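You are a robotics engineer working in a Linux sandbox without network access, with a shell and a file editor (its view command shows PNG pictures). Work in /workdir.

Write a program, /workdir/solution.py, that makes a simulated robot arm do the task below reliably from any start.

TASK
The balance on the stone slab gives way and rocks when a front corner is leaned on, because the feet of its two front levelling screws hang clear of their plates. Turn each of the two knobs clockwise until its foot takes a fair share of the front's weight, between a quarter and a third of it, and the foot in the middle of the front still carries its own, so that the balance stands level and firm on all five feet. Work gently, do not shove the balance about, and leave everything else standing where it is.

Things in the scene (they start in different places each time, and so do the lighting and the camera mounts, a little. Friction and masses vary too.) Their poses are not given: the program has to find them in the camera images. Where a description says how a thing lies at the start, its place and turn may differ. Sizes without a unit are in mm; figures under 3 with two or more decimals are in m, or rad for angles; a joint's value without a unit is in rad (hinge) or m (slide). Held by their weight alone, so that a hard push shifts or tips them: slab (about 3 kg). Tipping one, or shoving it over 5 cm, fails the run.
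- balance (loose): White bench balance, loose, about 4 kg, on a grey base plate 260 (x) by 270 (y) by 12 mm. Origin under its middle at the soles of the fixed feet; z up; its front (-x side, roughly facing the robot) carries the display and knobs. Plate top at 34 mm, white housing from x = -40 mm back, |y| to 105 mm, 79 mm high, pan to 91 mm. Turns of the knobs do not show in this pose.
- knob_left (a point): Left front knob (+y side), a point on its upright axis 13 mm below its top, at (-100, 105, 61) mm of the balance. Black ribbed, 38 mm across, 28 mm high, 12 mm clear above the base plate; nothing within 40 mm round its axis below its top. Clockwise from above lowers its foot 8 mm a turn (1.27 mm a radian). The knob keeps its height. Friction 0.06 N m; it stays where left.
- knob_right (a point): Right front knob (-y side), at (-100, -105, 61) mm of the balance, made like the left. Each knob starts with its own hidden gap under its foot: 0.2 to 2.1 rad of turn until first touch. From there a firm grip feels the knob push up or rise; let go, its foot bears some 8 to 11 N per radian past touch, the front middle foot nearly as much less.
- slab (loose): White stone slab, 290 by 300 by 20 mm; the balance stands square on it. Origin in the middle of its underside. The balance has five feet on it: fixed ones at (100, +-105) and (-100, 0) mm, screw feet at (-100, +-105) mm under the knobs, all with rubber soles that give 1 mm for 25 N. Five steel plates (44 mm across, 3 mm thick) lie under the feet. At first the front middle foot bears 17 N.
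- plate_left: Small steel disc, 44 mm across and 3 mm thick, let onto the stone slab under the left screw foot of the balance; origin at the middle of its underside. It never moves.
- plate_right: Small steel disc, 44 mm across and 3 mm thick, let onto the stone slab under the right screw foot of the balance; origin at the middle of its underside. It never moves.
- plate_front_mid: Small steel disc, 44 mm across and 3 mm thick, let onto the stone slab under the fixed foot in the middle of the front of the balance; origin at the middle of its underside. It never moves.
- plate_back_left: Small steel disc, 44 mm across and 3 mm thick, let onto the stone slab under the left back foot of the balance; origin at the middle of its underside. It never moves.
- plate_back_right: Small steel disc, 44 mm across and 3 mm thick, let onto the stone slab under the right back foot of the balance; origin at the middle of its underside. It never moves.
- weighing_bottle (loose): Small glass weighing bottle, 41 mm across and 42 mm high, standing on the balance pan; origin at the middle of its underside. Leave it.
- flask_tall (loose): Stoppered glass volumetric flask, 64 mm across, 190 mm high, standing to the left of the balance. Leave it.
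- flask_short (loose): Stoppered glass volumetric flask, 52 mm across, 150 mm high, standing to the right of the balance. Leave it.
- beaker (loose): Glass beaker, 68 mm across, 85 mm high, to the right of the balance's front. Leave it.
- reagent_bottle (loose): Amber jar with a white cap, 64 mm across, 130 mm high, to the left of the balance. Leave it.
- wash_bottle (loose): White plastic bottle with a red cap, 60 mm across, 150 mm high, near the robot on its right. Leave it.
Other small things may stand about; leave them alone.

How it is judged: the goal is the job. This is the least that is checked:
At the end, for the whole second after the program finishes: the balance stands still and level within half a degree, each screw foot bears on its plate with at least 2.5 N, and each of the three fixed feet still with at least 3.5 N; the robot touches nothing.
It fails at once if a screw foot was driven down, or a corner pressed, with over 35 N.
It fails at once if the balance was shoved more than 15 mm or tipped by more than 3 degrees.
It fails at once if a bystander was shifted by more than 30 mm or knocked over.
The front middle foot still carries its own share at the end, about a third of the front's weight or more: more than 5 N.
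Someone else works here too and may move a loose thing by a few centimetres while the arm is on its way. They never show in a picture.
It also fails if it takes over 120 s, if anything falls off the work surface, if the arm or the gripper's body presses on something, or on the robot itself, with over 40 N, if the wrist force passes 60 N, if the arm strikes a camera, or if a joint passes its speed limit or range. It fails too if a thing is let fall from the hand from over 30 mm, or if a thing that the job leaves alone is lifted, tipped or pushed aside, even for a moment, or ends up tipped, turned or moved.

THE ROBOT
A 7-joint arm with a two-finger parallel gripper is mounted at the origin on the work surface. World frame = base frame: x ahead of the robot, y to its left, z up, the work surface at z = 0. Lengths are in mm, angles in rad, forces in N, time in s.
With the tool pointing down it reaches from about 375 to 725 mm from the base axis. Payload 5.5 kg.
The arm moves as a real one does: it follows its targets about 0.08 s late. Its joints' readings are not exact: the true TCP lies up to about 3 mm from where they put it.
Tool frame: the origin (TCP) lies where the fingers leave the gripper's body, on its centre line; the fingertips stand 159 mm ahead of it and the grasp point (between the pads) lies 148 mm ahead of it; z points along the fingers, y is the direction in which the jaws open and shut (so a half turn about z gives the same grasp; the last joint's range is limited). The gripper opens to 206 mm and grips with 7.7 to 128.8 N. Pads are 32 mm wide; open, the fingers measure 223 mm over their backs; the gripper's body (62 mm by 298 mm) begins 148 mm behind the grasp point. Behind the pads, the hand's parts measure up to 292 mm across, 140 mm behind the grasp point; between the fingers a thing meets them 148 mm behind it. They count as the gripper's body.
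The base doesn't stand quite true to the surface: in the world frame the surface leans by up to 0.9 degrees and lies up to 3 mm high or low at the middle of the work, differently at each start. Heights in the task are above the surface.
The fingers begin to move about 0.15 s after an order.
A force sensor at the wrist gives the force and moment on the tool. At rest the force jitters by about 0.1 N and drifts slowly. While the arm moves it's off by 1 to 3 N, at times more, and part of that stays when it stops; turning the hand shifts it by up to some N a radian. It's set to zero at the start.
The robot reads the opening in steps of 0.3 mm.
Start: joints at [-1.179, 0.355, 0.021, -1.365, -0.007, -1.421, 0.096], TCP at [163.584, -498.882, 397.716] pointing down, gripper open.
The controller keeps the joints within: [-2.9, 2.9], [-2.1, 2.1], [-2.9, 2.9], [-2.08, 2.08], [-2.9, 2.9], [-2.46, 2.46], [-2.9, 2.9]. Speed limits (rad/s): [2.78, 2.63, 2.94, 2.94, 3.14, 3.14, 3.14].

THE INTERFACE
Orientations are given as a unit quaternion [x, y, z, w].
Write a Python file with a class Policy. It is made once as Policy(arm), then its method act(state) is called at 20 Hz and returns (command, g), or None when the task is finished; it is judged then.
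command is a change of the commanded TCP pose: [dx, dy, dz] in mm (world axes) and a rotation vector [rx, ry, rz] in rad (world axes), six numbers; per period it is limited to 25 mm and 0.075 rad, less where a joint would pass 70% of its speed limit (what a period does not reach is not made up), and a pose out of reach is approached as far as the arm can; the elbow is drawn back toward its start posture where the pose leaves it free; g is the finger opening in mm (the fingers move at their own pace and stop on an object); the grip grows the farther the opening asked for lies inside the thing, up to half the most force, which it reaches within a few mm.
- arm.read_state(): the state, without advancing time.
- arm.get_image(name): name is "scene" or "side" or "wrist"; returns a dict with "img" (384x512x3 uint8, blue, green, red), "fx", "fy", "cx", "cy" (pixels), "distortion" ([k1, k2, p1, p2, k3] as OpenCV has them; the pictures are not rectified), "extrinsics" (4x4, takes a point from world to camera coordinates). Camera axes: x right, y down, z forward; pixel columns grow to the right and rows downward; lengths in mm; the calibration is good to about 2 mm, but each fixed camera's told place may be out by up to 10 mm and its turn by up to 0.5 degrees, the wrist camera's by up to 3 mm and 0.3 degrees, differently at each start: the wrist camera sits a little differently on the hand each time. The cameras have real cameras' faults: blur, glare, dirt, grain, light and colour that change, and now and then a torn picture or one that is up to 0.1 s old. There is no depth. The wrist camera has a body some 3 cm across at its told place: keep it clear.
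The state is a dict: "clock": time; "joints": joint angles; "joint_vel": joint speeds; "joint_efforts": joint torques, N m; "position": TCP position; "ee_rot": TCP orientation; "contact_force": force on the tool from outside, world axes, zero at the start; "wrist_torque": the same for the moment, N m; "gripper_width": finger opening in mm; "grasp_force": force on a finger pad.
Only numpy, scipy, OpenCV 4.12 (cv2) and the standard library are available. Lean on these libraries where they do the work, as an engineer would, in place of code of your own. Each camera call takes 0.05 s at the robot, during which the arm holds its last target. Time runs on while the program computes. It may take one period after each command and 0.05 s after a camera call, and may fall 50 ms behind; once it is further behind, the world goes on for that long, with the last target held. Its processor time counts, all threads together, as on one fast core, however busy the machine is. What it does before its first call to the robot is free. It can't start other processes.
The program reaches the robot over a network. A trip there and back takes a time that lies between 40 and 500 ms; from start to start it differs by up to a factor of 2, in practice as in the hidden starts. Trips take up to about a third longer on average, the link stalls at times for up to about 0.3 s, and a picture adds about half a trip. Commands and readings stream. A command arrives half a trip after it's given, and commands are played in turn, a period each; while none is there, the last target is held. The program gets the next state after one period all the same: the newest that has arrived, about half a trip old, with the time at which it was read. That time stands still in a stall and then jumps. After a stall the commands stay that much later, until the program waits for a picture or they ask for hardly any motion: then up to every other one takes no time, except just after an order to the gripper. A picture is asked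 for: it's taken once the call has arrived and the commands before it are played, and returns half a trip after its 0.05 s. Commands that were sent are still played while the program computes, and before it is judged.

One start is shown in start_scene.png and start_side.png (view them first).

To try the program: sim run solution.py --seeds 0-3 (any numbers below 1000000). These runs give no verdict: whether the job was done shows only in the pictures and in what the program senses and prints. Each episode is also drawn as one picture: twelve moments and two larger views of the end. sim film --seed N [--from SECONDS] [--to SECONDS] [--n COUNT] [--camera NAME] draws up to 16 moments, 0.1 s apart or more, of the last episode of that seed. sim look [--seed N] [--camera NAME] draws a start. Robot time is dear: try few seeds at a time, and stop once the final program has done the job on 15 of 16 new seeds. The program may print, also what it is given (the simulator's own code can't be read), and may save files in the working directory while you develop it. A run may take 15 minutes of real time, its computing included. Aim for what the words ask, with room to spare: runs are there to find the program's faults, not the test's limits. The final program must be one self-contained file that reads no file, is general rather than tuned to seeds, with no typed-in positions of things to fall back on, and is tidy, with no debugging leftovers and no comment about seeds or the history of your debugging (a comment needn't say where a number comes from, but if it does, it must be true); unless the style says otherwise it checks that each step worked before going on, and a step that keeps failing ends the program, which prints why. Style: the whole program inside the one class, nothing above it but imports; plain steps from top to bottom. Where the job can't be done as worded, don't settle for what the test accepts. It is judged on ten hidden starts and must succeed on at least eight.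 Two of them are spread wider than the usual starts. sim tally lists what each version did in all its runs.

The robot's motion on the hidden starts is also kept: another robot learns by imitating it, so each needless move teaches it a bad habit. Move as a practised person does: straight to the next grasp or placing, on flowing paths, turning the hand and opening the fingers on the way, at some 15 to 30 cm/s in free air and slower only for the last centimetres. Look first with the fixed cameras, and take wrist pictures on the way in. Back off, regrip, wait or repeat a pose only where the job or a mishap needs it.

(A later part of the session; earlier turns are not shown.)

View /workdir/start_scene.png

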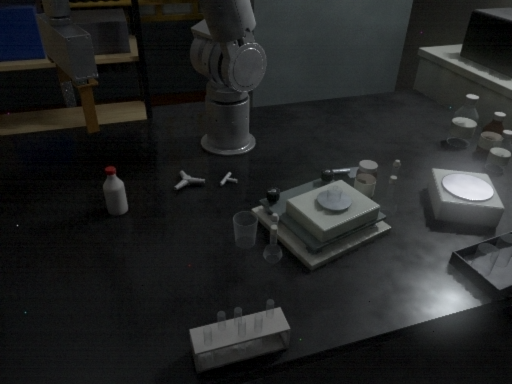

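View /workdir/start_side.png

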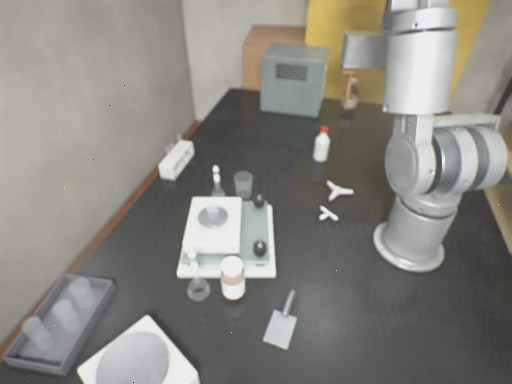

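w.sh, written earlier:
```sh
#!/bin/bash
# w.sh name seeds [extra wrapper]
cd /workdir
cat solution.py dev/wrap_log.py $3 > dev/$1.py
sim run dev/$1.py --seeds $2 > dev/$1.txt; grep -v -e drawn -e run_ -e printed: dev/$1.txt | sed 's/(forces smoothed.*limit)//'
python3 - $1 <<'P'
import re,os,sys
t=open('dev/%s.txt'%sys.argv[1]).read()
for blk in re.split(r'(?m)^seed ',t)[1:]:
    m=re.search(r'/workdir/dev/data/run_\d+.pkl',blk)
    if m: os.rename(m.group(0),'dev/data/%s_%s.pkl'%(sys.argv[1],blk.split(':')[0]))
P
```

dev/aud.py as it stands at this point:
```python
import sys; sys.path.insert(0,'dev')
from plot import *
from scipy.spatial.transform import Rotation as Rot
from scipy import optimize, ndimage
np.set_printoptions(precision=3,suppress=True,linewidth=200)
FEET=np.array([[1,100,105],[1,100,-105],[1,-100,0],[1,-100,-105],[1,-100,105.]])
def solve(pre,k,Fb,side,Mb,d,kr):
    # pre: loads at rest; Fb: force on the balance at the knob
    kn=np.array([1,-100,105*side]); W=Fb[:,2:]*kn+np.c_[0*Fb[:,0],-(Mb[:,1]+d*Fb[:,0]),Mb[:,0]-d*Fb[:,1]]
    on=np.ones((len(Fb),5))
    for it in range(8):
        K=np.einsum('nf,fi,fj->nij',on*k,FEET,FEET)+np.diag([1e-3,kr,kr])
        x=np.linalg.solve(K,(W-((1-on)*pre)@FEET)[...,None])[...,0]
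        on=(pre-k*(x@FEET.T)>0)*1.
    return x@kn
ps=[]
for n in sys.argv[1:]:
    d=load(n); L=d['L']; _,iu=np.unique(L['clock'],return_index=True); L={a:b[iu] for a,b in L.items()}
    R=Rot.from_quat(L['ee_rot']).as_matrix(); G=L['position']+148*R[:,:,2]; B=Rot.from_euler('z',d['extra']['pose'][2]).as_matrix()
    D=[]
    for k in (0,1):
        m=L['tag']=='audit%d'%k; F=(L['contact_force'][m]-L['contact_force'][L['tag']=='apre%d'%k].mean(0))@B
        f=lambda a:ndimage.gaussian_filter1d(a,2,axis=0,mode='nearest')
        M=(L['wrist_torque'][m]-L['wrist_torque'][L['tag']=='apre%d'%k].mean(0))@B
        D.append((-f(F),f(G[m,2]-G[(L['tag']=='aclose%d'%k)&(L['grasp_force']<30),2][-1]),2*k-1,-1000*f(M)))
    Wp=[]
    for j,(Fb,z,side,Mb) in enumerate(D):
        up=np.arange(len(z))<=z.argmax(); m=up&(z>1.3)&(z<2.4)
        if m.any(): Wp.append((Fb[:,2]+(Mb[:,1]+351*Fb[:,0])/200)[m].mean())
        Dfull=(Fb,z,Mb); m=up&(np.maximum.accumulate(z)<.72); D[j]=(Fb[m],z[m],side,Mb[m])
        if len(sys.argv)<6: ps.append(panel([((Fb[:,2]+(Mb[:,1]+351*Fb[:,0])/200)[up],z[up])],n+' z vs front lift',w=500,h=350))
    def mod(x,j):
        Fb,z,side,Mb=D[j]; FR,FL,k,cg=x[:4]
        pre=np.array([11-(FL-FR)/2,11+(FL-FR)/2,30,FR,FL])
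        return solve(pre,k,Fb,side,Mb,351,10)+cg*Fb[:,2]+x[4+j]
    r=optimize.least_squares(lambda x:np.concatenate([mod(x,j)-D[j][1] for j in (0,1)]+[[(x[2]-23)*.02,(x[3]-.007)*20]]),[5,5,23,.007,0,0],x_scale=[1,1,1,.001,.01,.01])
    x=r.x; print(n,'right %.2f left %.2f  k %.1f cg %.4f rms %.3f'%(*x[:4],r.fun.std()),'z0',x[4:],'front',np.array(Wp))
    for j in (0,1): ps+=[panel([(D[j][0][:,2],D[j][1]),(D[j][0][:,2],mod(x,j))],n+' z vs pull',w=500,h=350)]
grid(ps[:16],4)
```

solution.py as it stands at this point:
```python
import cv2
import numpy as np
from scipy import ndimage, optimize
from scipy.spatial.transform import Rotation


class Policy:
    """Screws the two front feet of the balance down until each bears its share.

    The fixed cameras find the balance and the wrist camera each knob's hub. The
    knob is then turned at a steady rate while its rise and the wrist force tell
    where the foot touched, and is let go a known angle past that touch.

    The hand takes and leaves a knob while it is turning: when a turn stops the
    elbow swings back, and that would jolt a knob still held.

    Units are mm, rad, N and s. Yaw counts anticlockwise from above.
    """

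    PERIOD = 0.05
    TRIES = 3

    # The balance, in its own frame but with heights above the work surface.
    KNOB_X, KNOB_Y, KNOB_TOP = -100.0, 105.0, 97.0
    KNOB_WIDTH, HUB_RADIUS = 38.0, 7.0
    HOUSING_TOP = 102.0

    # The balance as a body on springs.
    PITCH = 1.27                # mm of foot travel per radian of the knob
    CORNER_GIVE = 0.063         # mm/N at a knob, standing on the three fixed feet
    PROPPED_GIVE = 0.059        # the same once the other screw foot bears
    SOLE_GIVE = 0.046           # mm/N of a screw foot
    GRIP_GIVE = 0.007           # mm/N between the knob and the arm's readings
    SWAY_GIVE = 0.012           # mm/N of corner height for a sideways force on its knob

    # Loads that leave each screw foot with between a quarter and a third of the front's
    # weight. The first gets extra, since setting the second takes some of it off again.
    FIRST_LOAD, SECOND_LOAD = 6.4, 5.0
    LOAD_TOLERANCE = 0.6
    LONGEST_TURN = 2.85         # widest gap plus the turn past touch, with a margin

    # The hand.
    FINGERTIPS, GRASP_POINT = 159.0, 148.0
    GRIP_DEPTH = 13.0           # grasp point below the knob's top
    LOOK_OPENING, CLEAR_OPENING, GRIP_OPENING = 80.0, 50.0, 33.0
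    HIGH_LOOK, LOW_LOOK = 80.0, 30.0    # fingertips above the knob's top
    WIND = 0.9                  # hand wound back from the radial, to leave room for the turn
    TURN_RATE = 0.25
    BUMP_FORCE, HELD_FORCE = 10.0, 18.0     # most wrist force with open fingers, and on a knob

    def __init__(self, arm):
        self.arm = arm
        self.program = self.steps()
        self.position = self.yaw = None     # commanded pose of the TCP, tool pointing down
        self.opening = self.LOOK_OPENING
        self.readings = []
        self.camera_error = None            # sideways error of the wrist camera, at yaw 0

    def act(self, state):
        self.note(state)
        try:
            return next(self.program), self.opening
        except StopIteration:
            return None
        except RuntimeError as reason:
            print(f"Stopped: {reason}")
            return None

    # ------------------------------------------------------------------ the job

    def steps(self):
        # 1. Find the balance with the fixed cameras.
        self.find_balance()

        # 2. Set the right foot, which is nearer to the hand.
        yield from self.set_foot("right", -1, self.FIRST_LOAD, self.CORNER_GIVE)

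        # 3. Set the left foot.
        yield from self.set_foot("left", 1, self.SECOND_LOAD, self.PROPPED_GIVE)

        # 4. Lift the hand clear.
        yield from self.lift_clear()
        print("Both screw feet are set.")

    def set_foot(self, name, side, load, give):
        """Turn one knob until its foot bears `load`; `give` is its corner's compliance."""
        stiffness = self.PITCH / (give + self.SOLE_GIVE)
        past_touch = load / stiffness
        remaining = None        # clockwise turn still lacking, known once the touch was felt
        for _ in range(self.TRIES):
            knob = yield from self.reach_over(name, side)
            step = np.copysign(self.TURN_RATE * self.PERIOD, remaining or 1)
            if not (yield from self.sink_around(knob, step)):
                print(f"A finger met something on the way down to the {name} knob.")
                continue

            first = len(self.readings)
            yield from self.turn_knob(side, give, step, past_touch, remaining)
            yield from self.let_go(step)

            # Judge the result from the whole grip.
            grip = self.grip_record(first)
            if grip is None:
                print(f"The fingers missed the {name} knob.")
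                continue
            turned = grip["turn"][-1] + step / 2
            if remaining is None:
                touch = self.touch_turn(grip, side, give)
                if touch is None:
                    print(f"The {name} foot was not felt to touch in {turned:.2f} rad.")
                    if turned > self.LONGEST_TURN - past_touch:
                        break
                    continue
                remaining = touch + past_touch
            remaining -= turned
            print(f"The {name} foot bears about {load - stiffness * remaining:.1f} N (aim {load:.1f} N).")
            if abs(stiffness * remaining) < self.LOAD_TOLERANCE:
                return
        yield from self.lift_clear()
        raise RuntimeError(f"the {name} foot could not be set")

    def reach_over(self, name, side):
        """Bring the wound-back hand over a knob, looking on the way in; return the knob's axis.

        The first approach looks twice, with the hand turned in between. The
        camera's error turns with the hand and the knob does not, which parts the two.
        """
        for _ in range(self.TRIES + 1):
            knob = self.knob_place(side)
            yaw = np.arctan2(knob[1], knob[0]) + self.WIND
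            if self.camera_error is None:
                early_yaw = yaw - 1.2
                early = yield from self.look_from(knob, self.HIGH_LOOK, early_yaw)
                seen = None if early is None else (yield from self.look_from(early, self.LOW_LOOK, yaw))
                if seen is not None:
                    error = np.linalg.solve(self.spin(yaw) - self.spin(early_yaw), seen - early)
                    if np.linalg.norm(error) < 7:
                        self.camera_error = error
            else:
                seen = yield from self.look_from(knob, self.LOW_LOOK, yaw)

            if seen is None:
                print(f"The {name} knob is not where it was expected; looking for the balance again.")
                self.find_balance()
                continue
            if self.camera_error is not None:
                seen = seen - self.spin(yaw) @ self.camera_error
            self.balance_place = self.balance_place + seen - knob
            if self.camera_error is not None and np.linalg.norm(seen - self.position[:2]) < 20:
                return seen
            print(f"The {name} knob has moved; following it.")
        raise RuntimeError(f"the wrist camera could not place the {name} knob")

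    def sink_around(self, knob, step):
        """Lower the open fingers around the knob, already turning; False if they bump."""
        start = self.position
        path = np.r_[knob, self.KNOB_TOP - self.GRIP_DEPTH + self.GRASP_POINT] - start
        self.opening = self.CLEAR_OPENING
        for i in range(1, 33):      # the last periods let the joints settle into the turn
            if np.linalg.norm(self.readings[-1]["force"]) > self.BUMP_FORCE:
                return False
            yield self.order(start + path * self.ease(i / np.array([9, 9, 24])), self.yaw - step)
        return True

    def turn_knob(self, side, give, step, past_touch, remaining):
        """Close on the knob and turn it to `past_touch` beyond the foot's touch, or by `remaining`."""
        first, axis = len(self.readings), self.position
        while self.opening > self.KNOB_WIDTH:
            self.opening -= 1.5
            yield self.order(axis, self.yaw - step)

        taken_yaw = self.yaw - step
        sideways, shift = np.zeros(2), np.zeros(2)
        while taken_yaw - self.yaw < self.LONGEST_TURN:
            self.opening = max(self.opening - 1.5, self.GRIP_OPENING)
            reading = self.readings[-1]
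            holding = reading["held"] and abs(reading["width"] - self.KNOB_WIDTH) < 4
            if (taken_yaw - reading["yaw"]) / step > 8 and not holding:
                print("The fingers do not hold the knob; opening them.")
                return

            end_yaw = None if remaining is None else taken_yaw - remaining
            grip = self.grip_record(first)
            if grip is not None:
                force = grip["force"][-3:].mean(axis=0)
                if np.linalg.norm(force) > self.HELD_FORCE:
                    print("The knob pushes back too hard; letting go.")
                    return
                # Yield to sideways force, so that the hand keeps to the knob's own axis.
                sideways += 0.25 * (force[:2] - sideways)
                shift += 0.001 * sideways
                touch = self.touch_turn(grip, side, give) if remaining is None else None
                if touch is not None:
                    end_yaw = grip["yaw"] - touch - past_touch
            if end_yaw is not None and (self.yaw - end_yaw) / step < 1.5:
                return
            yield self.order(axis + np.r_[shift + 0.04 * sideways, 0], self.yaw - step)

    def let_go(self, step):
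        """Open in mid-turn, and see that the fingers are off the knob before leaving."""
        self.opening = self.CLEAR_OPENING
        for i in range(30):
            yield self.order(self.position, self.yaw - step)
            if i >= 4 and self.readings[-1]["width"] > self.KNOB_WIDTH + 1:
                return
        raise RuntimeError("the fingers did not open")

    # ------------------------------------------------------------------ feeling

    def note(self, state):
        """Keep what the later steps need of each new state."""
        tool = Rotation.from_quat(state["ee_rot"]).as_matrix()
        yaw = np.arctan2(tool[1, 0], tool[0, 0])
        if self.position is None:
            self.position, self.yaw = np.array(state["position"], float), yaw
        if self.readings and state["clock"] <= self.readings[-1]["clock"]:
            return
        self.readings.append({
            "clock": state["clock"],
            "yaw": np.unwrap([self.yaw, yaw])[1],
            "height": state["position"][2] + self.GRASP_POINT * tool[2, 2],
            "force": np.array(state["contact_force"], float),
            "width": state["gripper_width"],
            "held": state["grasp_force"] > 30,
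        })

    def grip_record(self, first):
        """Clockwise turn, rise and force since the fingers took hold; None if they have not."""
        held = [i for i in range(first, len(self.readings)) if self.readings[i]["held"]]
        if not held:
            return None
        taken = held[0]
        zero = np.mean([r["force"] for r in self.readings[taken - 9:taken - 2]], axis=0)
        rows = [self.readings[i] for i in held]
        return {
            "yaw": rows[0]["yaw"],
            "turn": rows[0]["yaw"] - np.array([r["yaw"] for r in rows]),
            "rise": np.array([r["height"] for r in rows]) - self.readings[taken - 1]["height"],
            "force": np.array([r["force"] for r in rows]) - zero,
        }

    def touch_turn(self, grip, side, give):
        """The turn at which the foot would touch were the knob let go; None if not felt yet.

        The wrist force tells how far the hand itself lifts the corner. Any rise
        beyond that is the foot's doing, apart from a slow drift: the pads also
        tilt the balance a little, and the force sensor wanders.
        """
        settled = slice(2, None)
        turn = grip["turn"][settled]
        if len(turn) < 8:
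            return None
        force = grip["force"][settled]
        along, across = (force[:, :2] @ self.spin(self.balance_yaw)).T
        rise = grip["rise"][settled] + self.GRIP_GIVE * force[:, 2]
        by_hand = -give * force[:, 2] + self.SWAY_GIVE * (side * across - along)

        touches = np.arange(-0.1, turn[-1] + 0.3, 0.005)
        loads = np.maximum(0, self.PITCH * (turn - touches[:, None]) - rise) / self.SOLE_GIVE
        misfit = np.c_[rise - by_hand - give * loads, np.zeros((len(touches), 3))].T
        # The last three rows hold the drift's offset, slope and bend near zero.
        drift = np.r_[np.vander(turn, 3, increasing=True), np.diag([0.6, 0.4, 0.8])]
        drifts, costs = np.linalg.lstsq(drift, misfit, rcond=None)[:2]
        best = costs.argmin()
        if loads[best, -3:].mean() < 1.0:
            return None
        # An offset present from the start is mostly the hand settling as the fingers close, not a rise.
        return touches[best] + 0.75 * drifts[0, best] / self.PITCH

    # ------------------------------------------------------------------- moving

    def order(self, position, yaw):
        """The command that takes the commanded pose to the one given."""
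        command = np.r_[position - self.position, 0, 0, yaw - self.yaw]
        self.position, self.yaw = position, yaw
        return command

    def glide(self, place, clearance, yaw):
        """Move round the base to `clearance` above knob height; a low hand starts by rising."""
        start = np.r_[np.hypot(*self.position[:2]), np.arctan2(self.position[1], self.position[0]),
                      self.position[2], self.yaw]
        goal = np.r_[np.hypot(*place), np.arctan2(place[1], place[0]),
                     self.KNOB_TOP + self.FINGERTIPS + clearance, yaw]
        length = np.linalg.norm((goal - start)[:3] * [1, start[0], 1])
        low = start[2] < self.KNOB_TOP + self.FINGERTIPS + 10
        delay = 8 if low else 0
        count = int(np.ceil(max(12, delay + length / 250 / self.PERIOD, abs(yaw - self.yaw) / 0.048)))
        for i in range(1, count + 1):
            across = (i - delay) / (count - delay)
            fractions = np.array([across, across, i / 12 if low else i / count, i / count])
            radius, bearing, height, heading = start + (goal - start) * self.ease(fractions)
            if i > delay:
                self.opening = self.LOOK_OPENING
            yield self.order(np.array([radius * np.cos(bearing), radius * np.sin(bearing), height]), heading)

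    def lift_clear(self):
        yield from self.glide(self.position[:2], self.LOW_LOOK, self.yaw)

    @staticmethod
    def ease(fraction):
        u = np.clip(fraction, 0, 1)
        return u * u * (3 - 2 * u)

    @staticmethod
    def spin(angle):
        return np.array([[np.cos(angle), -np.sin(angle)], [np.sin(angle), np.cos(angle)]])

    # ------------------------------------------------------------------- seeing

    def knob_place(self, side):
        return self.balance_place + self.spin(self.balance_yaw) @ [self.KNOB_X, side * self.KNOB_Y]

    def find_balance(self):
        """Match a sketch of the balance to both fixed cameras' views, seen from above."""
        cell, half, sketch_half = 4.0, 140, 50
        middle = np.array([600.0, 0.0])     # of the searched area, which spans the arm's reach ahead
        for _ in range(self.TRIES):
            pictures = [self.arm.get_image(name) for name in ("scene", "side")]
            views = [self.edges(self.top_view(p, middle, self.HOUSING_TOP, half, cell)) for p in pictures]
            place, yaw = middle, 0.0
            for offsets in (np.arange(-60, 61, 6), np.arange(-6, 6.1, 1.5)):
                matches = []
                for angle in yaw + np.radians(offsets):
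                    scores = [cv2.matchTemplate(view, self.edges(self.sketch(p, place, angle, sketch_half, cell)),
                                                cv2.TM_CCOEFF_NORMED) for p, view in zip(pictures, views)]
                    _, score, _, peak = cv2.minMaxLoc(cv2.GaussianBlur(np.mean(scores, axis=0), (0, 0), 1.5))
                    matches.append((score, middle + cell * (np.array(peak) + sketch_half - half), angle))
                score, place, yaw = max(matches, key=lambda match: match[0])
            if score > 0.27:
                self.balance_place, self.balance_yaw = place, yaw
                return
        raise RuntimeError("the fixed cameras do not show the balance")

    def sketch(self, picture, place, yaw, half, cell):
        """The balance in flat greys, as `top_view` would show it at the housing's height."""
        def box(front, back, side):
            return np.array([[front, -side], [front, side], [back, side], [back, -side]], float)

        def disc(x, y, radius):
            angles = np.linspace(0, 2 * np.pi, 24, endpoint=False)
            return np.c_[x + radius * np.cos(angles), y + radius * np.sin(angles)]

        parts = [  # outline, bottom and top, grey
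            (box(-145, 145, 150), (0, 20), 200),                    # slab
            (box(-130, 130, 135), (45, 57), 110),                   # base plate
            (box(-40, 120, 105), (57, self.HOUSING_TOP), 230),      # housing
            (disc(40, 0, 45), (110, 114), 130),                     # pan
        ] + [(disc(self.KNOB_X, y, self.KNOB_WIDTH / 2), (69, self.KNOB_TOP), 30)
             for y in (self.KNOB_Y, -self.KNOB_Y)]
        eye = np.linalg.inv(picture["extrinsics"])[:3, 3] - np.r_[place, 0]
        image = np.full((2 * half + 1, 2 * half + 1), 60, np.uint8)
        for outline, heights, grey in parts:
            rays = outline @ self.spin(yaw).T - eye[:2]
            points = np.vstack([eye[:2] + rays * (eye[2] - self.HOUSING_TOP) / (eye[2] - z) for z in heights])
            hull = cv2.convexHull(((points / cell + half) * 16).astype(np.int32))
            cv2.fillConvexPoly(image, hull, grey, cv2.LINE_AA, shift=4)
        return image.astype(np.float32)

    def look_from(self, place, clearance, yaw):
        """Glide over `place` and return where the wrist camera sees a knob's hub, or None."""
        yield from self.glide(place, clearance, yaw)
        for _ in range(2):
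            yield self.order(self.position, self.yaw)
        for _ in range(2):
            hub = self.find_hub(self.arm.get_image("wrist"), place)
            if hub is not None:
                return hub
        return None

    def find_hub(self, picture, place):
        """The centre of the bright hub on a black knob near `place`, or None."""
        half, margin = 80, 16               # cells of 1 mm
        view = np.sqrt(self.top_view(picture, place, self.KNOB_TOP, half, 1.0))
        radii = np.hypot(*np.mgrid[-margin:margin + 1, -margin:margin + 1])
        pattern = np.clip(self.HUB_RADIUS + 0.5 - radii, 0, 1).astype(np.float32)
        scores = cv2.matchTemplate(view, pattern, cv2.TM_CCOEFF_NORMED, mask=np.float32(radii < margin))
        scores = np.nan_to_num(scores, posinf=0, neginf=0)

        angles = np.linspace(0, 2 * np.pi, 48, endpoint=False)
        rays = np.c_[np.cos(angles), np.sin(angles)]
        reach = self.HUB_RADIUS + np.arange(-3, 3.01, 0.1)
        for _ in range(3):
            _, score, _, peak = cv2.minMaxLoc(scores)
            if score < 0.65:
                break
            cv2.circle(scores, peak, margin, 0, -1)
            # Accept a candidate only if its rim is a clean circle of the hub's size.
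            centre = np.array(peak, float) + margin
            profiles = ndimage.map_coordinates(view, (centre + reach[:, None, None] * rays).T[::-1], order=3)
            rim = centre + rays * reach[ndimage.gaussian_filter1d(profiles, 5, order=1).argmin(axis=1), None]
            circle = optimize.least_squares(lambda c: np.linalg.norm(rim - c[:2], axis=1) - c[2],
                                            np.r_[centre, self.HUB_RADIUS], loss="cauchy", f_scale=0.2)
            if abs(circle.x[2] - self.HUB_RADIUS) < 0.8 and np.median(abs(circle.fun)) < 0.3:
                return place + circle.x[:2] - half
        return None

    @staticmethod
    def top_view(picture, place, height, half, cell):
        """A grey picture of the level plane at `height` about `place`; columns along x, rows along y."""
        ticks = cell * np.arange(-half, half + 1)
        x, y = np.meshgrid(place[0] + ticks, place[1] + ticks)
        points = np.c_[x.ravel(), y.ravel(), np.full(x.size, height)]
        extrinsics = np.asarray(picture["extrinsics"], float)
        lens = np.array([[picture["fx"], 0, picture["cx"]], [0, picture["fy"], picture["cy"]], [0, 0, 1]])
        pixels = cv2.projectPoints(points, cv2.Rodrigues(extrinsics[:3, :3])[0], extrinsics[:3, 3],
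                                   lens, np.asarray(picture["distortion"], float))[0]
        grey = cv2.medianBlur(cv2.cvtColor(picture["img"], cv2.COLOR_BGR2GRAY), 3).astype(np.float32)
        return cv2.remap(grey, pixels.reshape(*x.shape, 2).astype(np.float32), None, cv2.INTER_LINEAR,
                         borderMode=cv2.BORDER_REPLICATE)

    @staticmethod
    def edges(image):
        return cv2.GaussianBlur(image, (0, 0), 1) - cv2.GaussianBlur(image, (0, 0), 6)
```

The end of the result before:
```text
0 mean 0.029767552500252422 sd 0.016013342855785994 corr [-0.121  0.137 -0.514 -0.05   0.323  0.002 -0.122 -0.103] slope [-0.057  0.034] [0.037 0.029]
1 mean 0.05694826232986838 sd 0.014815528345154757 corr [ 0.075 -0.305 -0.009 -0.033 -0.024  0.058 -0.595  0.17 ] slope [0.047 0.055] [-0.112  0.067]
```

```bash
cd /workdir; python3 - <<'E'
s=open('solution.py').read()
def rep(a,b):
    global s
    assert s.count(a)==1,a
    s=s.replace(a,b)
a=s.index("    # Loads that leave"); b=s.index("    LONGEST_TURN =")
s=s[:a]+'''    # Turns past the felt touch that leave each screw foot with some 29% of the front's
    # weight. The first gets extra, since setting the second takes load off it again.
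    FIRST_TURN, SECOND_TURN = 0.52, 0.385
    TURN_TOLERANCE = 0.045
'''+s[b:]
rep("self.FIRST_LOAD","self.FIRST_TURN"); rep("self.SECOND_LOAD","self.SECOND_TURN")
rep('''    def set_foot(self, name, side, load, give):
        """Turn one knob until its foot bears `load`; `give` is its corner's compliance."""
        stiffness = self.PITCH / (give + self.SOLE_GIVE)
        past_touch = load / stiffness
''','''    def set_foot(self, name, side, past_touch, give):
        """Leave one knob at `past_touch` beyond its foot's touch; `give` is its corner's compliance."""
''')
rep('''            print(f"The {name} foot bears about {load - stiffness * remaining:.1f} N (aim {load:.1f} N).")
            if abs(stiffness * remaining) < self.LOAD_TOLERANCE:''','''            print(f"The {name} knob stands {past_touch - remaining:.3f} rad past touch (aim {past_touch}).")
            if abs(remaining) < self.TURN_TOLERANCE:''')
open('solution.py','w').write(s)
E
dev/w.sh e 200-205 dev/wrap_audit.py; python3 dev/aud.py e_20{0..5}; cat solution.py
```

```text
seed 200: ran (70.25 s, 0.23 s of it while the program computed)
  peaks : {'wrist_N': 25.87, 'joint_speed': 0.49}
      knob [463.  17.] shift [-12.   0.] e [2.4 0.9] turned 1.063 q7 0.72 Fmax [6.  4.7 7. ]
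    The right knob stands 0.521 rad past touch (aim 0.52).
      knob [463. 227.] shift [-7.  0.] e [2.4 0.9] turned 0.924 q7 0.57 Fmax [5.3 4.6 2.2]
    The left knob stands 0.394 rad past touch (aim 0.385).
    Both screw feet are set.
seed 201: ran (81.9 s, 0.3 s of it while the program computed)
  peaks : {'wrist_N': 23.89, 'joint_speed': 0.55}
      knob [485. -57.] shift [ -9. -11.] e [ 2.2 -0.2] turned 1.453 q7 1.07 Fmax [6.1 4.9 7.1]
    The right knob stands 0.542 rad past touch (aim 0.52).
      knob [509. 151.] shift [ -7. -12.] e [ 2.2 -0.2] turned 1.951 q7 1.59 Fmax [5.3 4.9 5.4]
    The left knob stands 0.407 rad past touch (aim 0.385).
    Both screw feet are set.
seed 202: ran (84.13 s, 0.16 s of it while the program computed)
  peaks : {'wrist_N': 26.06, 'joint_speed': 0.55}
      knob [492. -85.] shift [-7. -1.] e [0.2 0.8] turned 1.875 q7 1.51 Fmax [5.6 5.4 8. ]
    The right knob stands 0.511 rad past touch (aim 0.52).
      knob [500. 125.] shift [-10.  -1.] e [0.2 0.8] turned 2.013 q7 1.65 Fmax [5.4 5.4 6.1]
    The left knob stands 0.386 rad past touch (aim 0.385).
    Both screw feet are set.
seed 203: ran (74.3 s, 0.23 s of it while the program computed)
  peaks : {'wrist_N': 25.14, 'joint_speed': 0.59}
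      knob [515. -60.] shift [-2.  7.] e [ 1.6 -0.7] turned 1.401 q7 1.07 Fmax [5.9 5.3 5.8]
    The right knob stands 0.524 rad past touch (aim 0.52).
      knob [442. 137.] shift [0. 7.] e [ 1.6 -0.7] turned 1.499 q7 1.14 Fmax [6.1 5.2 3.4]
    The left knob stands 0.389 rad past touch (aim 0.385).
    Both screw feet are set.
seed 204: ran (77.68 s, 0.11 s of it while the program computed)
  peaks : {'wrist_N': 26.22, 'joint_speed': 0.63}
      knob [432. -15.] shift [-5. -2.] e [0.6 0.8] turned 1.588 q7 1.19 Fmax [5.5 5.2 8.2]
    The right knob stands 0.514 rad past touch (aim 0.52).
      knob [417. 195.] shift [-4. -3.] e [0.6 0.8] turned 1.425 q7 1.06 Fmax [5.3 5.5 5.6]
    The left knob stands 0.387 rad past touch (aim 0.385).
    Both screw feet are set.
seed 205: ran (66.02 s, 0.08 s of it while the program computed)
  peaks : {'wrist_N': 24.03, 'joint_speed': 0.56}
      knob [ 419. -157.] shift [ 1. -1.] e [3.5 1.2] turned 0.863 q7 0.51 Fmax [6.  3.9 6.3]
    The right knob stands 0.538 rad past touch (aim 0.52).
      knob [506.  34.] shift [ 3. -2.] e [3.5 1.2] turned 1.088 q7 0.73 Fmax [5.8 4.9 3.6]
    The left knob stands 0.392 rad past touch (aim 0.385).
    Both screw feet are set.
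6 run
e_200 right 5.26 left 5.71  k 22.8 cg 0.0078 rms 0.004 z0 [0.086 0.035] front [20.178 20.144]
e_201 right 5.54 left 5.50  k 22.6 cg 0.0077 rms 0.006 z0 [0.056 0.001] front [19.439 19.75 ]
e_202 right 5.34 left 5.66  k 23.2 cg 0.0075 rms 0.004 z0 [0.057 0.029] front [21.346 21.082]
e_203 right 5.44 left 5.20  k 23.1 cg 0.0071 rms 0.003 z0 [-0.015  0.003] front [20.026 20.256]
e_204 right 5.30 left 5.21  k 23.2 cg 0.0079 rms 0.004 z0 [0.062 0.018] front [21.003 20.939]
e_205 right 5.99 left 5.17  k 22.7 cg 0.0075 rms 0.003 z0 [0.025 0.02 ] front [20.195 20.294]
import cv2
import numpy as np
from scipy import ndimage, optimize
from scipy.spatial.transform import Rotation


class Policy:
    """Screws the two front feet of the balance down until each bears its share.

    The fixed cameras find the balance and the wrist camera each knob's hub. The
    knob is then turned at a steady rate while its rise and the wrist force tell
    where the foot touched, and is let go a known angle past that touch.

    The hand takes and leaves a knob while it is turning: when a turn stops the
    elbow swings back, and that would jolt a knob still held.

    Units are mm, rad, N and s. Yaw counts anticlockwise from above.
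    """

    PERIOD = 0.05
    TRIES = 3

    # The balance, in its own frame but with heights above the work surface.
    KNOB_X, KNOB_Y, KNOB_TOP = -100.0, 105.0, 97.0
    KNOB_WIDTH, HUB_RADIUS = 38.0, 7.0
    HOUSING_TOP = 102.0

    # The balance as a body on springs.
    PITCH = 1.27                # mm of foot travel per radian of the knob
    CORNER_GIVE = 0.063         # mm/N at a knob, standing on the three fixed feet
    PROPPED_GIVE = 0.059        # the same once the other screw foot bears
    SOLE_GIVE = 0.046           # mm/N of a screw foot
    GRIP_GIVE = 0.007           # mm/N between the knob and the arm's readings
    SWAY_GIVE = 0.012           # mm/N of corner height for a sideways force on its knob

    # Turns past the felt touch that leave each screw foot with some 29% of the front's
    # weight. The first gets extra, since setting the second takes load off it again.
    FIRST_TURN, SECOND_TURN = 0.52, 0.385
    TURN_TOLERANCE = 0.045
    LONGEST_TURN = 2.85         # widest gap plus the turn past touch, with a margin

    # The hand.
    FINGERTIPS, GRASP_POINT = 159.0, 148.0
    GRIP_DEPTH = 13.0           # grasp point below the knob's top
    LOOK_OPENING, CLEAR_OPENING, GRIP_OPENING = 80.0, 50.0, 33.0
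    HIGH_LOOK, LOW_LOOK = 80.0, 30.0    # fingertips above the knob's top
    WIND = 0.9                  # hand wound back from the radial, to leave room for the turn
    TURN_RATE = 0.25
    BUMP_FORCE, HELD_FORCE = 10.0, 18.0     # most wrist force with open fingers, and on a knob

    def __init__(self, arm):
        self.arm = arm
        self.program = self.steps()
        self.position = self.yaw = None     # commanded pose of the TCP, tool pointing down
        self.opening = self.LOOK_OPENING
        self.readings = []
        self.camera_error = None            # sideways error of the wrist camera, at yaw 0

    def act(self, state):
        self.note(state)
        try:
            return next(self.program), self.opening
        except StopIteration:
            return None
        except RuntimeError as reason:
            print(f"Stopped: {reason}")
            return None

    # ------------------------------------------------------------------ the job

    def steps(self):
        # 1. Find the balance with the fixed cameras.
        self.find_balance()

        # 2. Set the right foot, which is nearer to the hand.
        yield from self.set_foot("right", -1, self.FIRST_TURN, self.CORNER_GIVE)

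        # 3. Set the left foot.
        yield from self.set_foot("left", 1, self.SECOND_TURN, self.PROPPED_GIVE)

        # 4. Lift the hand clear.
        yield from self.lift_clear()
        print("Both screw feet are set.")

    def set_foot(self, name, side, past_touch, give):
        """Leave one knob at `past_touch` beyond its foot's touch; `give` is its corner's compliance."""
        remaining = None        # clockwise turn still lacking, known once the touch was felt
        for _ in range(self.TRIES):
            knob = yield from self.reach_over(name, side)
            step = np.copysign(self.TURN_RATE * self.PERIOD, remaining or 1)
            if not (yield from self.sink_around(knob, step)):
                print(f"A finger met something on the way down to the {name} knob.")
                continue

            first = len(self.readings)
            yield from self.turn_knob(side, give, step, past_touch, remaining)
            yield from self.let_go(step)

            # Judge the result from the whole grip.
            grip = self.grip_record(first)
            if grip is None:
                print(f"The fingers missed the {name} knob.")
                continue
            turned = grip["turn"][-1] + step / 2
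            if remaining is None:
                touch = self.touch_turn(grip, side, give)
                if touch is None:
                    print(f"The {name} foot was not felt to touch in {turned:.2f} rad.")
                    if turned > self.LONGEST_TURN - past_touch:
                        break
                    continue
                remaining = touch + past_touch
            remaining -= turned
            print(f"The {name} knob stands {past_touch - remaining:.3f} rad past touch (aim {past_touch}).")
            if abs(remaining) < self.TURN_TOLERANCE:
                return
        yield from self.lift_clear()
        raise RuntimeError(f"the {name} foot could not be set")

    def reach_over(self, name, side):
        """Bring the wound-back hand over a knob, looking on the way in; return the knob's axis.

        The first approach looks twice, with the hand turned in between. The
        camera's error turns with the hand and the knob does not, which parts the two.
        """
        for _ in range(self.TRIES + 1):
            knob = self.knob_place(side)
            yaw = np.arctan2(knob[1], knob[0]) + self.WIND
            if self.camera_error is None:
                early_yaw = yaw - 1.2
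                early = yield from self.look_from(knob, self.HIGH_LOOK, early_yaw)
                seen = None if early is None else (yield from self.look_from(early, self.LOW_LOOK, yaw))
                if seen is not None:
                    error = np.linalg.solve(self.spin(yaw) - self.spin(early_yaw), seen - early)
                    if np.linalg.norm(error) < 7:
                        self.camera_error = error
            else:
                seen = yield from self.look_from(knob, self.LOW_LOOK, yaw)

            if seen is None:
                print(f"The {name} knob is not where it was expected; looking for the balance again.")
                self.find_balance()
                continue
            if self.camera_error is not None:
                seen = seen - self.spin(yaw) @ self.camera_error
            self.balance_place = self.balance_place + seen - knob
            if self.camera_error is not None and np.linalg.norm(seen - self.position[:2]) < 20:
                return seen
            print(f"The {name} knob has moved; following it.")
        raise RuntimeError(f"the wrist camera could not place the {name} knob")

    def sink_around(self, knob, step):
        """Lower the open fingers around the knob, already turning; False if they bump."""
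        start = self.position
        path = np.r_[knob, self.KNOB_TOP - self.GRIP_DEPTH + self.GRASP_POINT] - start
        self.opening = self.CLEAR_OPENING
        for i in range(1, 33):      # the last periods let the joints settle into the turn
            if np.linalg.norm(self.readings[-1]["force"]) > self.BUMP_FORCE:
                return False
            yield self.order(start + path * self.ease(i / np.array([9, 9, 24])), self.yaw - step)
        return True

    def turn_knob(self, side, give, step, past_touch, remaining):
        """Close on the knob and turn it to `past_touch` beyond the foot's touch, or by `remaining`."""
        first, axis = len(self.readings), self.position
        while self.opening > self.KNOB_WIDTH:
            self.opening -= 1.5
            yield self.order(axis, self.yaw - step)

        taken_yaw = self.yaw - step
        sideways, shift = np.zeros(2), np.zeros(2)
        while taken_yaw - self.yaw < self.LONGEST_TURN:
            self.opening = max(self.opening - 1.5, self.GRIP_OPENING)
            reading = self.readings[-1]
            holding = reading["held"] and abs(reading["width"] - self.KNOB_WIDTH) < 4
            if (taken_yaw - reading["yaw"]) / step > 8 and not holding:
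                print("The fingers do not hold the knob; opening them.")
                return

            end_yaw = None if remaining is None else taken_yaw - remaining
            grip = self.grip_record(first)
            if grip is not None:
                force = grip["force"][-3:].mean(axis=0)
                if np.linalg.norm(force) > self.HELD_FORCE:
                    print("The knob pushes back too hard; letting go.")
                    return
                # Yield to sideways force, so that the hand keeps to the knob's own axis.
                sideways += 0.25 * (force[:2] - sideways)
                shift += 0.001 * sideways
                touch = self.touch_turn(grip, side, give) if remaining is None else None
                if touch is not None:
                    end_yaw = grip["yaw"] - touch - past_touch
            if end_yaw is not None and (self.yaw - end_yaw) / step < 1.5:
                return
            yield self.order(axis + np.r_[shift + 0.04 * sideways, 0], self.yaw - step)

    def let_go(self, step):
        """Open in mid-turn, and see that the fingers are off the knob before leaving."""
        self.opening = self.CLEAR_OPENING
        for i in range(30):
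            yield self.order(self.position, self.yaw - step)
            if i >= 4 and self.readings[-1]["width"] > self.KNOB_WIDTH + 1:
                return
        raise RuntimeError("the fingers did not open")

    # ------------------------------------------------------------------ feeling

    def note(self, state):
        """Keep what the later steps need of each new state."""
        tool = Rotation.from_quat(state["ee_rot"]).as_matrix()
        yaw = np.arctan2(tool[1, 0], tool[0, 0])
        if self.position is None:
            self.position, self.yaw = np.array(state["position"], float), yaw
        if self.readings and state["clock"] <= self.readings[-1]["clock"]:
            return
        self.readings.append({
            "clock": state["clock"],
            "yaw": np.unwrap([self.yaw, yaw])[1],
            "height": state["position"][2] + self.GRASP_POINT * tool[2, 2],
            "force": np.array(state["contact_force"], float),
            "width": state["gripper_width"],
            "held": state["grasp_force"] > 30,
        })

    def grip_record(self, first):
        """Clockwise turn, rise and force since the fingers took hold; None if they have not."""
        held = [i for i in range(first, len(self.readings)) if self.readings[i]["held"]]
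        if not held:
            return None
        taken = held[0]
        zero = np.mean([r["force"] for r in self.readings[taken - 9:taken - 2]], axis=0)
        rows = [self.readings[i] for i in held]
        return {
            "yaw": rows[0]["yaw"],
            "turn": rows[0]["yaw"] - np.array([r["yaw"] for r in rows]),
            "rise": np.array([r["height"] for r in rows]) - self.readings[taken - 1]["height"],
            "force": np.array([r["force"] for r in rows]) - zero,
        }

    def touch_turn(self, grip, side, give):
        """The turn at which the foot would touch were the knob let go; None if not felt yet.

        The wrist force tells how far the hand itself lifts the corner. Any rise
        beyond that is the foot's doing, apart from a slow drift: the pads also
        tilt the balance a little, and the force sensor wanders.
        """
        settled = slice(2, None)
        turn = grip["turn"][settled]
        if len(turn) < 8:
            return None
        force = grip["force"][settled]
        along, across = (force[:, :2] @ self.spin(self.balance_yaw)).T
        rise = grip["rise"][settled] + self.GRIP_GIVE * force[:, 2]
        by_hand = -give * force[:, 2] + self.SWAY_GIVE * (side * across - along)

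        touches = np.arange(-0.1, turn[-1] + 0.3, 0.005)
        loads = np.maximum(0, self.PITCH * (turn - touches[:, None]) - rise) / self.SOLE_GIVE
        misfit = np.c_[rise - by_hand - give * loads, np.zeros((len(touches), 3))].T
        # The last three rows hold the drift's offset, slope and bend near zero.
        drift = np.r_[np.vander(turn, 3, increasing=True), np.diag([0.6, 0.4, 0.8])]
        drifts, costs = np.linalg.lstsq(drift, misfit, rcond=None)[:2]
        best = costs.argmin()
        if loads[best, -3:].mean() < 1.0:
            return None
        # An offset present from the start is mostly the hand settling as the fingers close, not a rise.
        return touches[best] + 0.75 * drifts[0, best] / self.PITCH

    # ------------------------------------------------------------------- moving

    def order(self, position, yaw):
        """The command that takes the commanded pose to the one given."""
        command = np.r_[position - self.position, 0, 0, yaw - self.yaw]
        self.position, self.yaw = position, yaw
        return command

    def glide(self, place, clearance, yaw):
        """Move round the base to `clearance` above knob height; a low hand starts by rising."""
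        start = np.r_[np.hypot(*self.position[:2]), np.arctan2(self.position[1], self.position[0]),
                      self.position[2], self.yaw]
        goal = np.r_[np.hypot(*place), np.arctan2(place[1], place[0]),
                     self.KNOB_TOP + self.FINGERTIPS + clearance, yaw]
        length = np.linalg.norm((goal - start)[:3] * [1, start[0], 1])
        low = start[2] < self.KNOB_TOP + self.FINGERTIPS + 10
        delay = 8 if low else 0
        count = int(np.ceil(max(12, delay + length / 250 / self.PERIOD, abs(yaw - self.yaw) / 0.048)))
        for i in range(1, count + 1):
            across = (i - delay) / (count - delay)
            fractions = np.array([across, across, i / 12 if low else i / count, i / count])
            radius, bearing, height, heading = start + (goal - start) * self.ease(fractions)
            if i > delay:
                self.opening = self.LOOK_OPENING
            yield self.order(np.array([radius * np.cos(bearing), radius * np.sin(bearing), height]), heading)

    def lift_clear(self):
        yield from self.glide(self.position[:2], self.LOW_LOOK, self.yaw)

    @staticmethod
    def ease(fraction):
        u = np.clip(fraction, 0, 1)
        return u * u * (3 - 2 * u)

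    @staticmethod
    def spin(angle):
        return np.array([[np.cos(angle), -np.sin(angle)], [np.sin(angle), np.cos(angle)]])

    # ------------------------------------------------------------------- seeing

    def knob_place(self, side):
        return self.balance_place + self.spin(self.balance_yaw) @ [self.KNOB_X, side * self.KNOB_Y]

    def find_balance(self):
        """Match a sketch of the balance to both fixed cameras' views, seen from above."""
        cell, half, sketch_half = 4.0, 140, 50
        middle = np.array([600.0, 0.0])     # of the searched area, which spans the arm's reach ahead
        for _ in range(self.TRIES):
            pictures = [self.arm.get_image(name) for name in ("scene", "side")]
            views = [self.edges(self.top_view(p, middle, self.HOUSING_TOP, half, cell)) for p in pictures]
            place, yaw = middle, 0.0
            for offsets in (np.arange(-60, 61, 6), np.arange(-6, 6.1, 1.5)):
                matches = []
                for angle in yaw + np.radians(offsets):
                    scores = [cv2.matchTemplate(view, self.edges(self.sketch(p, place, angle, sketch_half, cell)),
                                                cv2.TM_CCOEFF_NORMED) for p, view in zip(pictures, views)]
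                    _, score, _, peak = cv2.minMaxLoc(cv2.GaussianBlur(np.mean(scores, axis=0), (0, 0), 1.5))
                    matches.append((score, middle + cell * (np.array(peak) + sketch_half - half), angle))
                score, place, yaw = max(matches, key=lambda match: match[0])
            if score > 0.27:
                self.balance_place, self.balance_yaw = place, yaw
                return
        raise RuntimeError("the fixed cameras do not show the balance")

    def sketch(self, picture, place, yaw, half, cell):
        """The balance in flat greys, as `top_view` would show it at the housing's height."""
        def box(front, back, side):
            return np.array([[front, -side], [front, side], [back, side], [back, -side]], float)

        def disc(x, y, radius):
            angles = np.linspace(0, 2 * np.pi, 24, endpoint=False)
            return np.c_[x + radius * np.cos(angles), y + radius * np.sin(angles)]

        parts = [  # outline, bottom and top, grey
            (box(-145, 145, 150), (0, 20), 200),                    # slab
            (box(-130, 130, 135), (45, 57), 110),                   # base plate
            (box(-40, 120, 105), (57, self.HOUSING_TOP), 230),      # housing
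            (disc(40, 0, 45), (110, 114), 130),                     # pan
        ] + [(disc(self.KNOB_X, y, self.KNOB_WIDTH / 2), (69, self.KNOB_TOP), 30)
             for y in (self.KNOB_Y, -self.KNOB_Y)]
        eye = np.linalg.inv(picture["extrinsics"])[:3, 3] - np.r_[place, 0]
        image = np.full((2 * half + 1, 2 * half + 1), 60, np.uint8)
        for outline, heights, grey in parts:
            rays = outline @ self.spin(yaw).T - eye[:2]
            points = np.vstack([eye[:2] + rays * (eye[2] - self.HOUSING_TOP) / (eye[2] - z) for z in heights])
            hull = cv2.convexHull(((points / cell + half) * 16).astype(np.int32))
            cv2.fillConvexPoly(image, hull, grey, cv2.LINE_AA, shift=4)
        return image.astype(np.float32)

    def look_from(self, place, clearance, yaw):
        """Glide over `place` and return where the wrist camera sees a knob's hub, or None."""
        yield from self.glide(place, clearance, yaw)
        for _ in range(2):
            yield self.order(self.position, self.yaw)
        for _ in range(2):
            hub = self.find_hub(self.arm.get_image("wrist"), place)
            if hub is not None:
                return hub
        return None

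    def find_hub(self, picture, place):
        """The centre of the bright hub on a black knob near `place`, or None."""
        half, margin = 80, 16               # cells of 1 mm
        view = np.sqrt(self.top_view(picture, place, self.KNOB_TOP, half, 1.0))
        radii = np.hypot(*np.mgrid[-margin:margin + 1, -margin:margin + 1])
        pattern = np.clip(self.HUB_RADIUS + 0.5 - radii, 0, 1).astype(np.float32)
        scores = cv2.matchTemplate(view, pattern, cv2.TM_CCOEFF_NORMED, mask=np.float32(radii < margin))
        scores = np.nan_to_num(scores, posinf=0, neginf=0)

        angles = np.linspace(0, 2 * np.pi, 48, endpoint=False)
        rays = np.c_[np.cos(angles), np.sin(angles)]
        reach = self.HUB_RADIUS + np.arange(-3, 3.01, 0.1)
        for _ in range(3):
            _, score, _, peak = cv2.minMaxLoc(scores)
            if score < 0.65:
                break
            cv2.circle(scores, peak, margin, 0, -1)
            # Accept a candidate only if its rim is a clean circle of the hub's size.
            centre = np.array(peak, float) + margin
            profiles = ndimage.map_coordinates(view, (centre + reach[:, None, None] * rays).T[::-1], order=3)
            rim = centre + rays * reach[ndimage.gaussian_filter1d(profiles, 5, order=1).argmin(axis=1), None]
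            circle = optimize.least_squares(lambda c: np.linalg.norm(rim - c[:2], axis=1) - c[2],
                                            np.r_[centre, self.HUB_RADIUS], loss="cauchy", f_scale=0.2)
            if abs(circle.x[2] - self.HUB_RADIUS) < 0.8 and np.median(abs(circle.fun)) < 0.3:
                return place + circle.x[:2] - half
        return None

    @staticmethod
    def top_view(picture, place, height, half, cell):
        """A grey picture of the level plane at `height` about `place`; columns along x, rows along y."""
        ticks = cell * np.arange(-half, half + 1)
        x, y = np.meshgrid(place[0] + ticks, place[1] + ticks)
        points = np.c_[x.ravel(), y.ravel(), np.full(x.size, height)]
        extrinsics = np.asarray(picture["extrinsics"], float)
        lens = np.array([[picture["fx"], 0, picture["cx"]], [0, picture["fy"], picture["cy"]], [0, 0, 1]])
        pixels = cv2.projectPoints(points, cv2.Rodrigues(extrinsics[:3, :3])[0], extrinsics[:3, 3],
                                   lens, np.asarray(picture["distortion"], float))[0]
        grey = cv2.medianBlur(cv2.cvtColor(picture["img"], cv2.COLOR_BGR2GRAY), 3).astype(np.float32)
        return cv2.remap(grey, pixels.reshape(*x.shape, 2).astype(np.float32), None, cv2.INTER_LINEAR,
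                         borderMode=cv2.BORDER_REPLICATE)

    @staticmethod
    def edges(image):
        return cv2.GaussianBlur(image, (0, 0), 1) - cv2.GaussianBlur(image, (0, 0), 6)
```

```bash
cd /workdir; sed -e 's/<.72)/<1.0)/' -e 's/,30,FR,FL\]/,x[6],FR,FL]/' -e 's/\[5,5,23,.007,0,0\],x_scale=\[1,1,1,.001,.01,.01\]/[5,5,23,.007,0,0,7],x_scale=[1,1,1,.001,.01,.01,1]/' -e "s/'z0',x\[4:\]/'mid %.2f sum %.2f'%(x[6],x[0]+x[1]+x[6])/" dev/aud.py > dev/aud_mid.py; python3 dev/aud_mid.py c_{8..11} d_10{0..5} e_20{0..5}
```

```text
c_8 right 4.49 left 4.46  k 24.6 cg 0.0067 rms 0.012 mid 8.08 sum 17.03 front [18.098 18.239]
c_9 right 12.27 left 14.00  k -26.2 cg 0.0669 rms 0.120 mid 8.51 sum 34.78 front [18.941 18.851]
c_10 right 4.85 left 5.20  k 22.8 cg 0.0075 rms 0.005 mid 8.89 sum 18.93 front [18.882 18.889]
c_11 right 53.84 left 36.66  k 20.7 cg 0.0088 rms 0.038 mid -49.39 sum 41.11 front [19.341 19.378]
d_100 right 5.32 left 5.58  k 22.3 cg 0.0074 rms 0.006 mid 7.24 sum 18.14 front [18.267 17.959]
d_101 right 4.41 left 4.32  k 25.9 cg 0.0063 rms 0.012 mid 8.58 sum 17.31 front [19.071 18.509]
d_102 right 4.47 left 5.15  k 24.6 cg 0.0064 rms 0.011 mid 7.69 sum 17.32 front [18.027 18.373]
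d_103 right 26.84 left 10.61  k 18.1 cg 0.0069 rms 0.029 mid 2.99 sum 40.44 front [19.886 20.153]
d_104 right 62.40 left 44.54  k 21.7 cg 0.0098 rms 0.041 mid -64.76 sum 42.18 front [20.101 20.137]
d_105 right 24.64 left 7.77  k 16.4 cg 0.0048 rms 0.024 mid 8.31 sum 40.71 front [19.44  19.878]
e_200 right -6.92 left 13.49  k -38.8 cg 0.0661 rms 0.144 mid 20.21 sum 26.79 front [20.178 20.144]
e_201 right 11.91 left 12.33  k -25.1 cg 0.0639 rms 0.136 mid 20.13 sum 44.37 front [19.439 19.75 ]
e_202 right 30.35 left -43.26  k 35.6 cg 0.0147 rms 0.062 mid 48.19 sum 35.28 front [21.346 21.082]
e_203 right 5.46 left 5.34  k 23.0 cg 0.0073 rms 0.005 mid 9.41 sum 20.20 front [20.026 20.256]
e_204 right -34.36 left 26.82  k 39.9 cg 0.0131 rms 0.063 mid 39.07 sum 31.53 front [21.003 20.939]
e_205 right 11.97 left 13.12  k -24.9 cg 0.0630 rms 0.145 mid 12.88 sum 37.97 front [20.195 20.294]
```

```bash
cd /workdir; sed -i -e 's/\[5,5,23,.007,0,0,7\]/[5.4,5.4,23,.007,0.02,0.02,(np.mean(Wp)-9.5)]/' -e 's/<1.0)/<.97)/' dev/aud_mid.py; python3 dev/aud_mid.py c_{8..11} d_10{0..5} e_20{0..5}
```

```text
c_8 right 5.43 left 5.36  k 21.7 cg 0.0072 rms 0.007 mid 7.90 sum 18.70 front [18.098 18.239]
c_9 right 4.72 left 5.07  k 22.5 cg 0.0070 rms 0.007 mid 9.03 sum 18.82 front [18.941 18.851]
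c_10 right 5.05 left 5.53  k 21.5 cg 0.0070 rms 0.010 mid 9.39 sum 19.96 front [18.882 18.889]
c_11 right 4.99 left 5.58  k 22.3 cg 0.0076 rms 0.007 mid 9.30 sum 19.87 front [19.341 19.378]
d_100 right 5.67 left 6.19  k 18.4 cg 0.0046 rms 0.021 mid 8.61 sum 20.47 front [18.267 17.959]
d_101 right 5.78 left 5.93  k 20.6 cg 0.0068 rms 0.011 mid 9.29 sum 21.00 front [19.071 18.509]
d_102 right 5.33 left 6.02  k 22.0 cg 0.0071 rms 0.007 mid 7.42 sum 18.76 front [18.027 18.373]
d_103 right 5.64 left 5.89  k 21.7 cg 0.0072 rms 0.008 mid 10.52 sum 22.05 front [19.886 20.153]
d_104 right 5.24 left 5.95  k 21.8 cg 0.0072 rms 0.007 mid 10.62 sum 21.81 front [20.101 20.137]
d_105 right 4.73 left 5.76  k 23.1 cg 0.0082 rms 0.006 mid 10.16 sum 20.65 front [19.44  19.878]
e_200 right 5.35 left 5.72  k 22.2 cg 0.0075 rms 0.005 mid 10.66 sum 21.74 front [20.178 20.144]
e_201 right 5.76 left 5.81  k 20.9 cg 0.0068 rms 0.010 mid 10.09 sum 21.67 front [19.439 19.75 ]
e_202 right 5.48 left 5.83  k 22.4 cg 0.0073 rms 0.005 mid 11.71 sum 23.02 front [21.346 21.082]
e_203 right 5.71 left 5.50  k 21.9 cg 0.0071 rms 0.009 mid 10.64 sum 21.86 front [20.026 20.256]
e_204 right 5.46 left 5.47  k 22.3 cg 0.0077 rms 0.005 mid 11.47 sum 22.39 front [21.003 20.939]
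e_205 right 6.04 left 5.32  k 21.8 cg 0.0071 rms 0.005 mid 10.74 sum 22.11 front [20.195 20.294]
```

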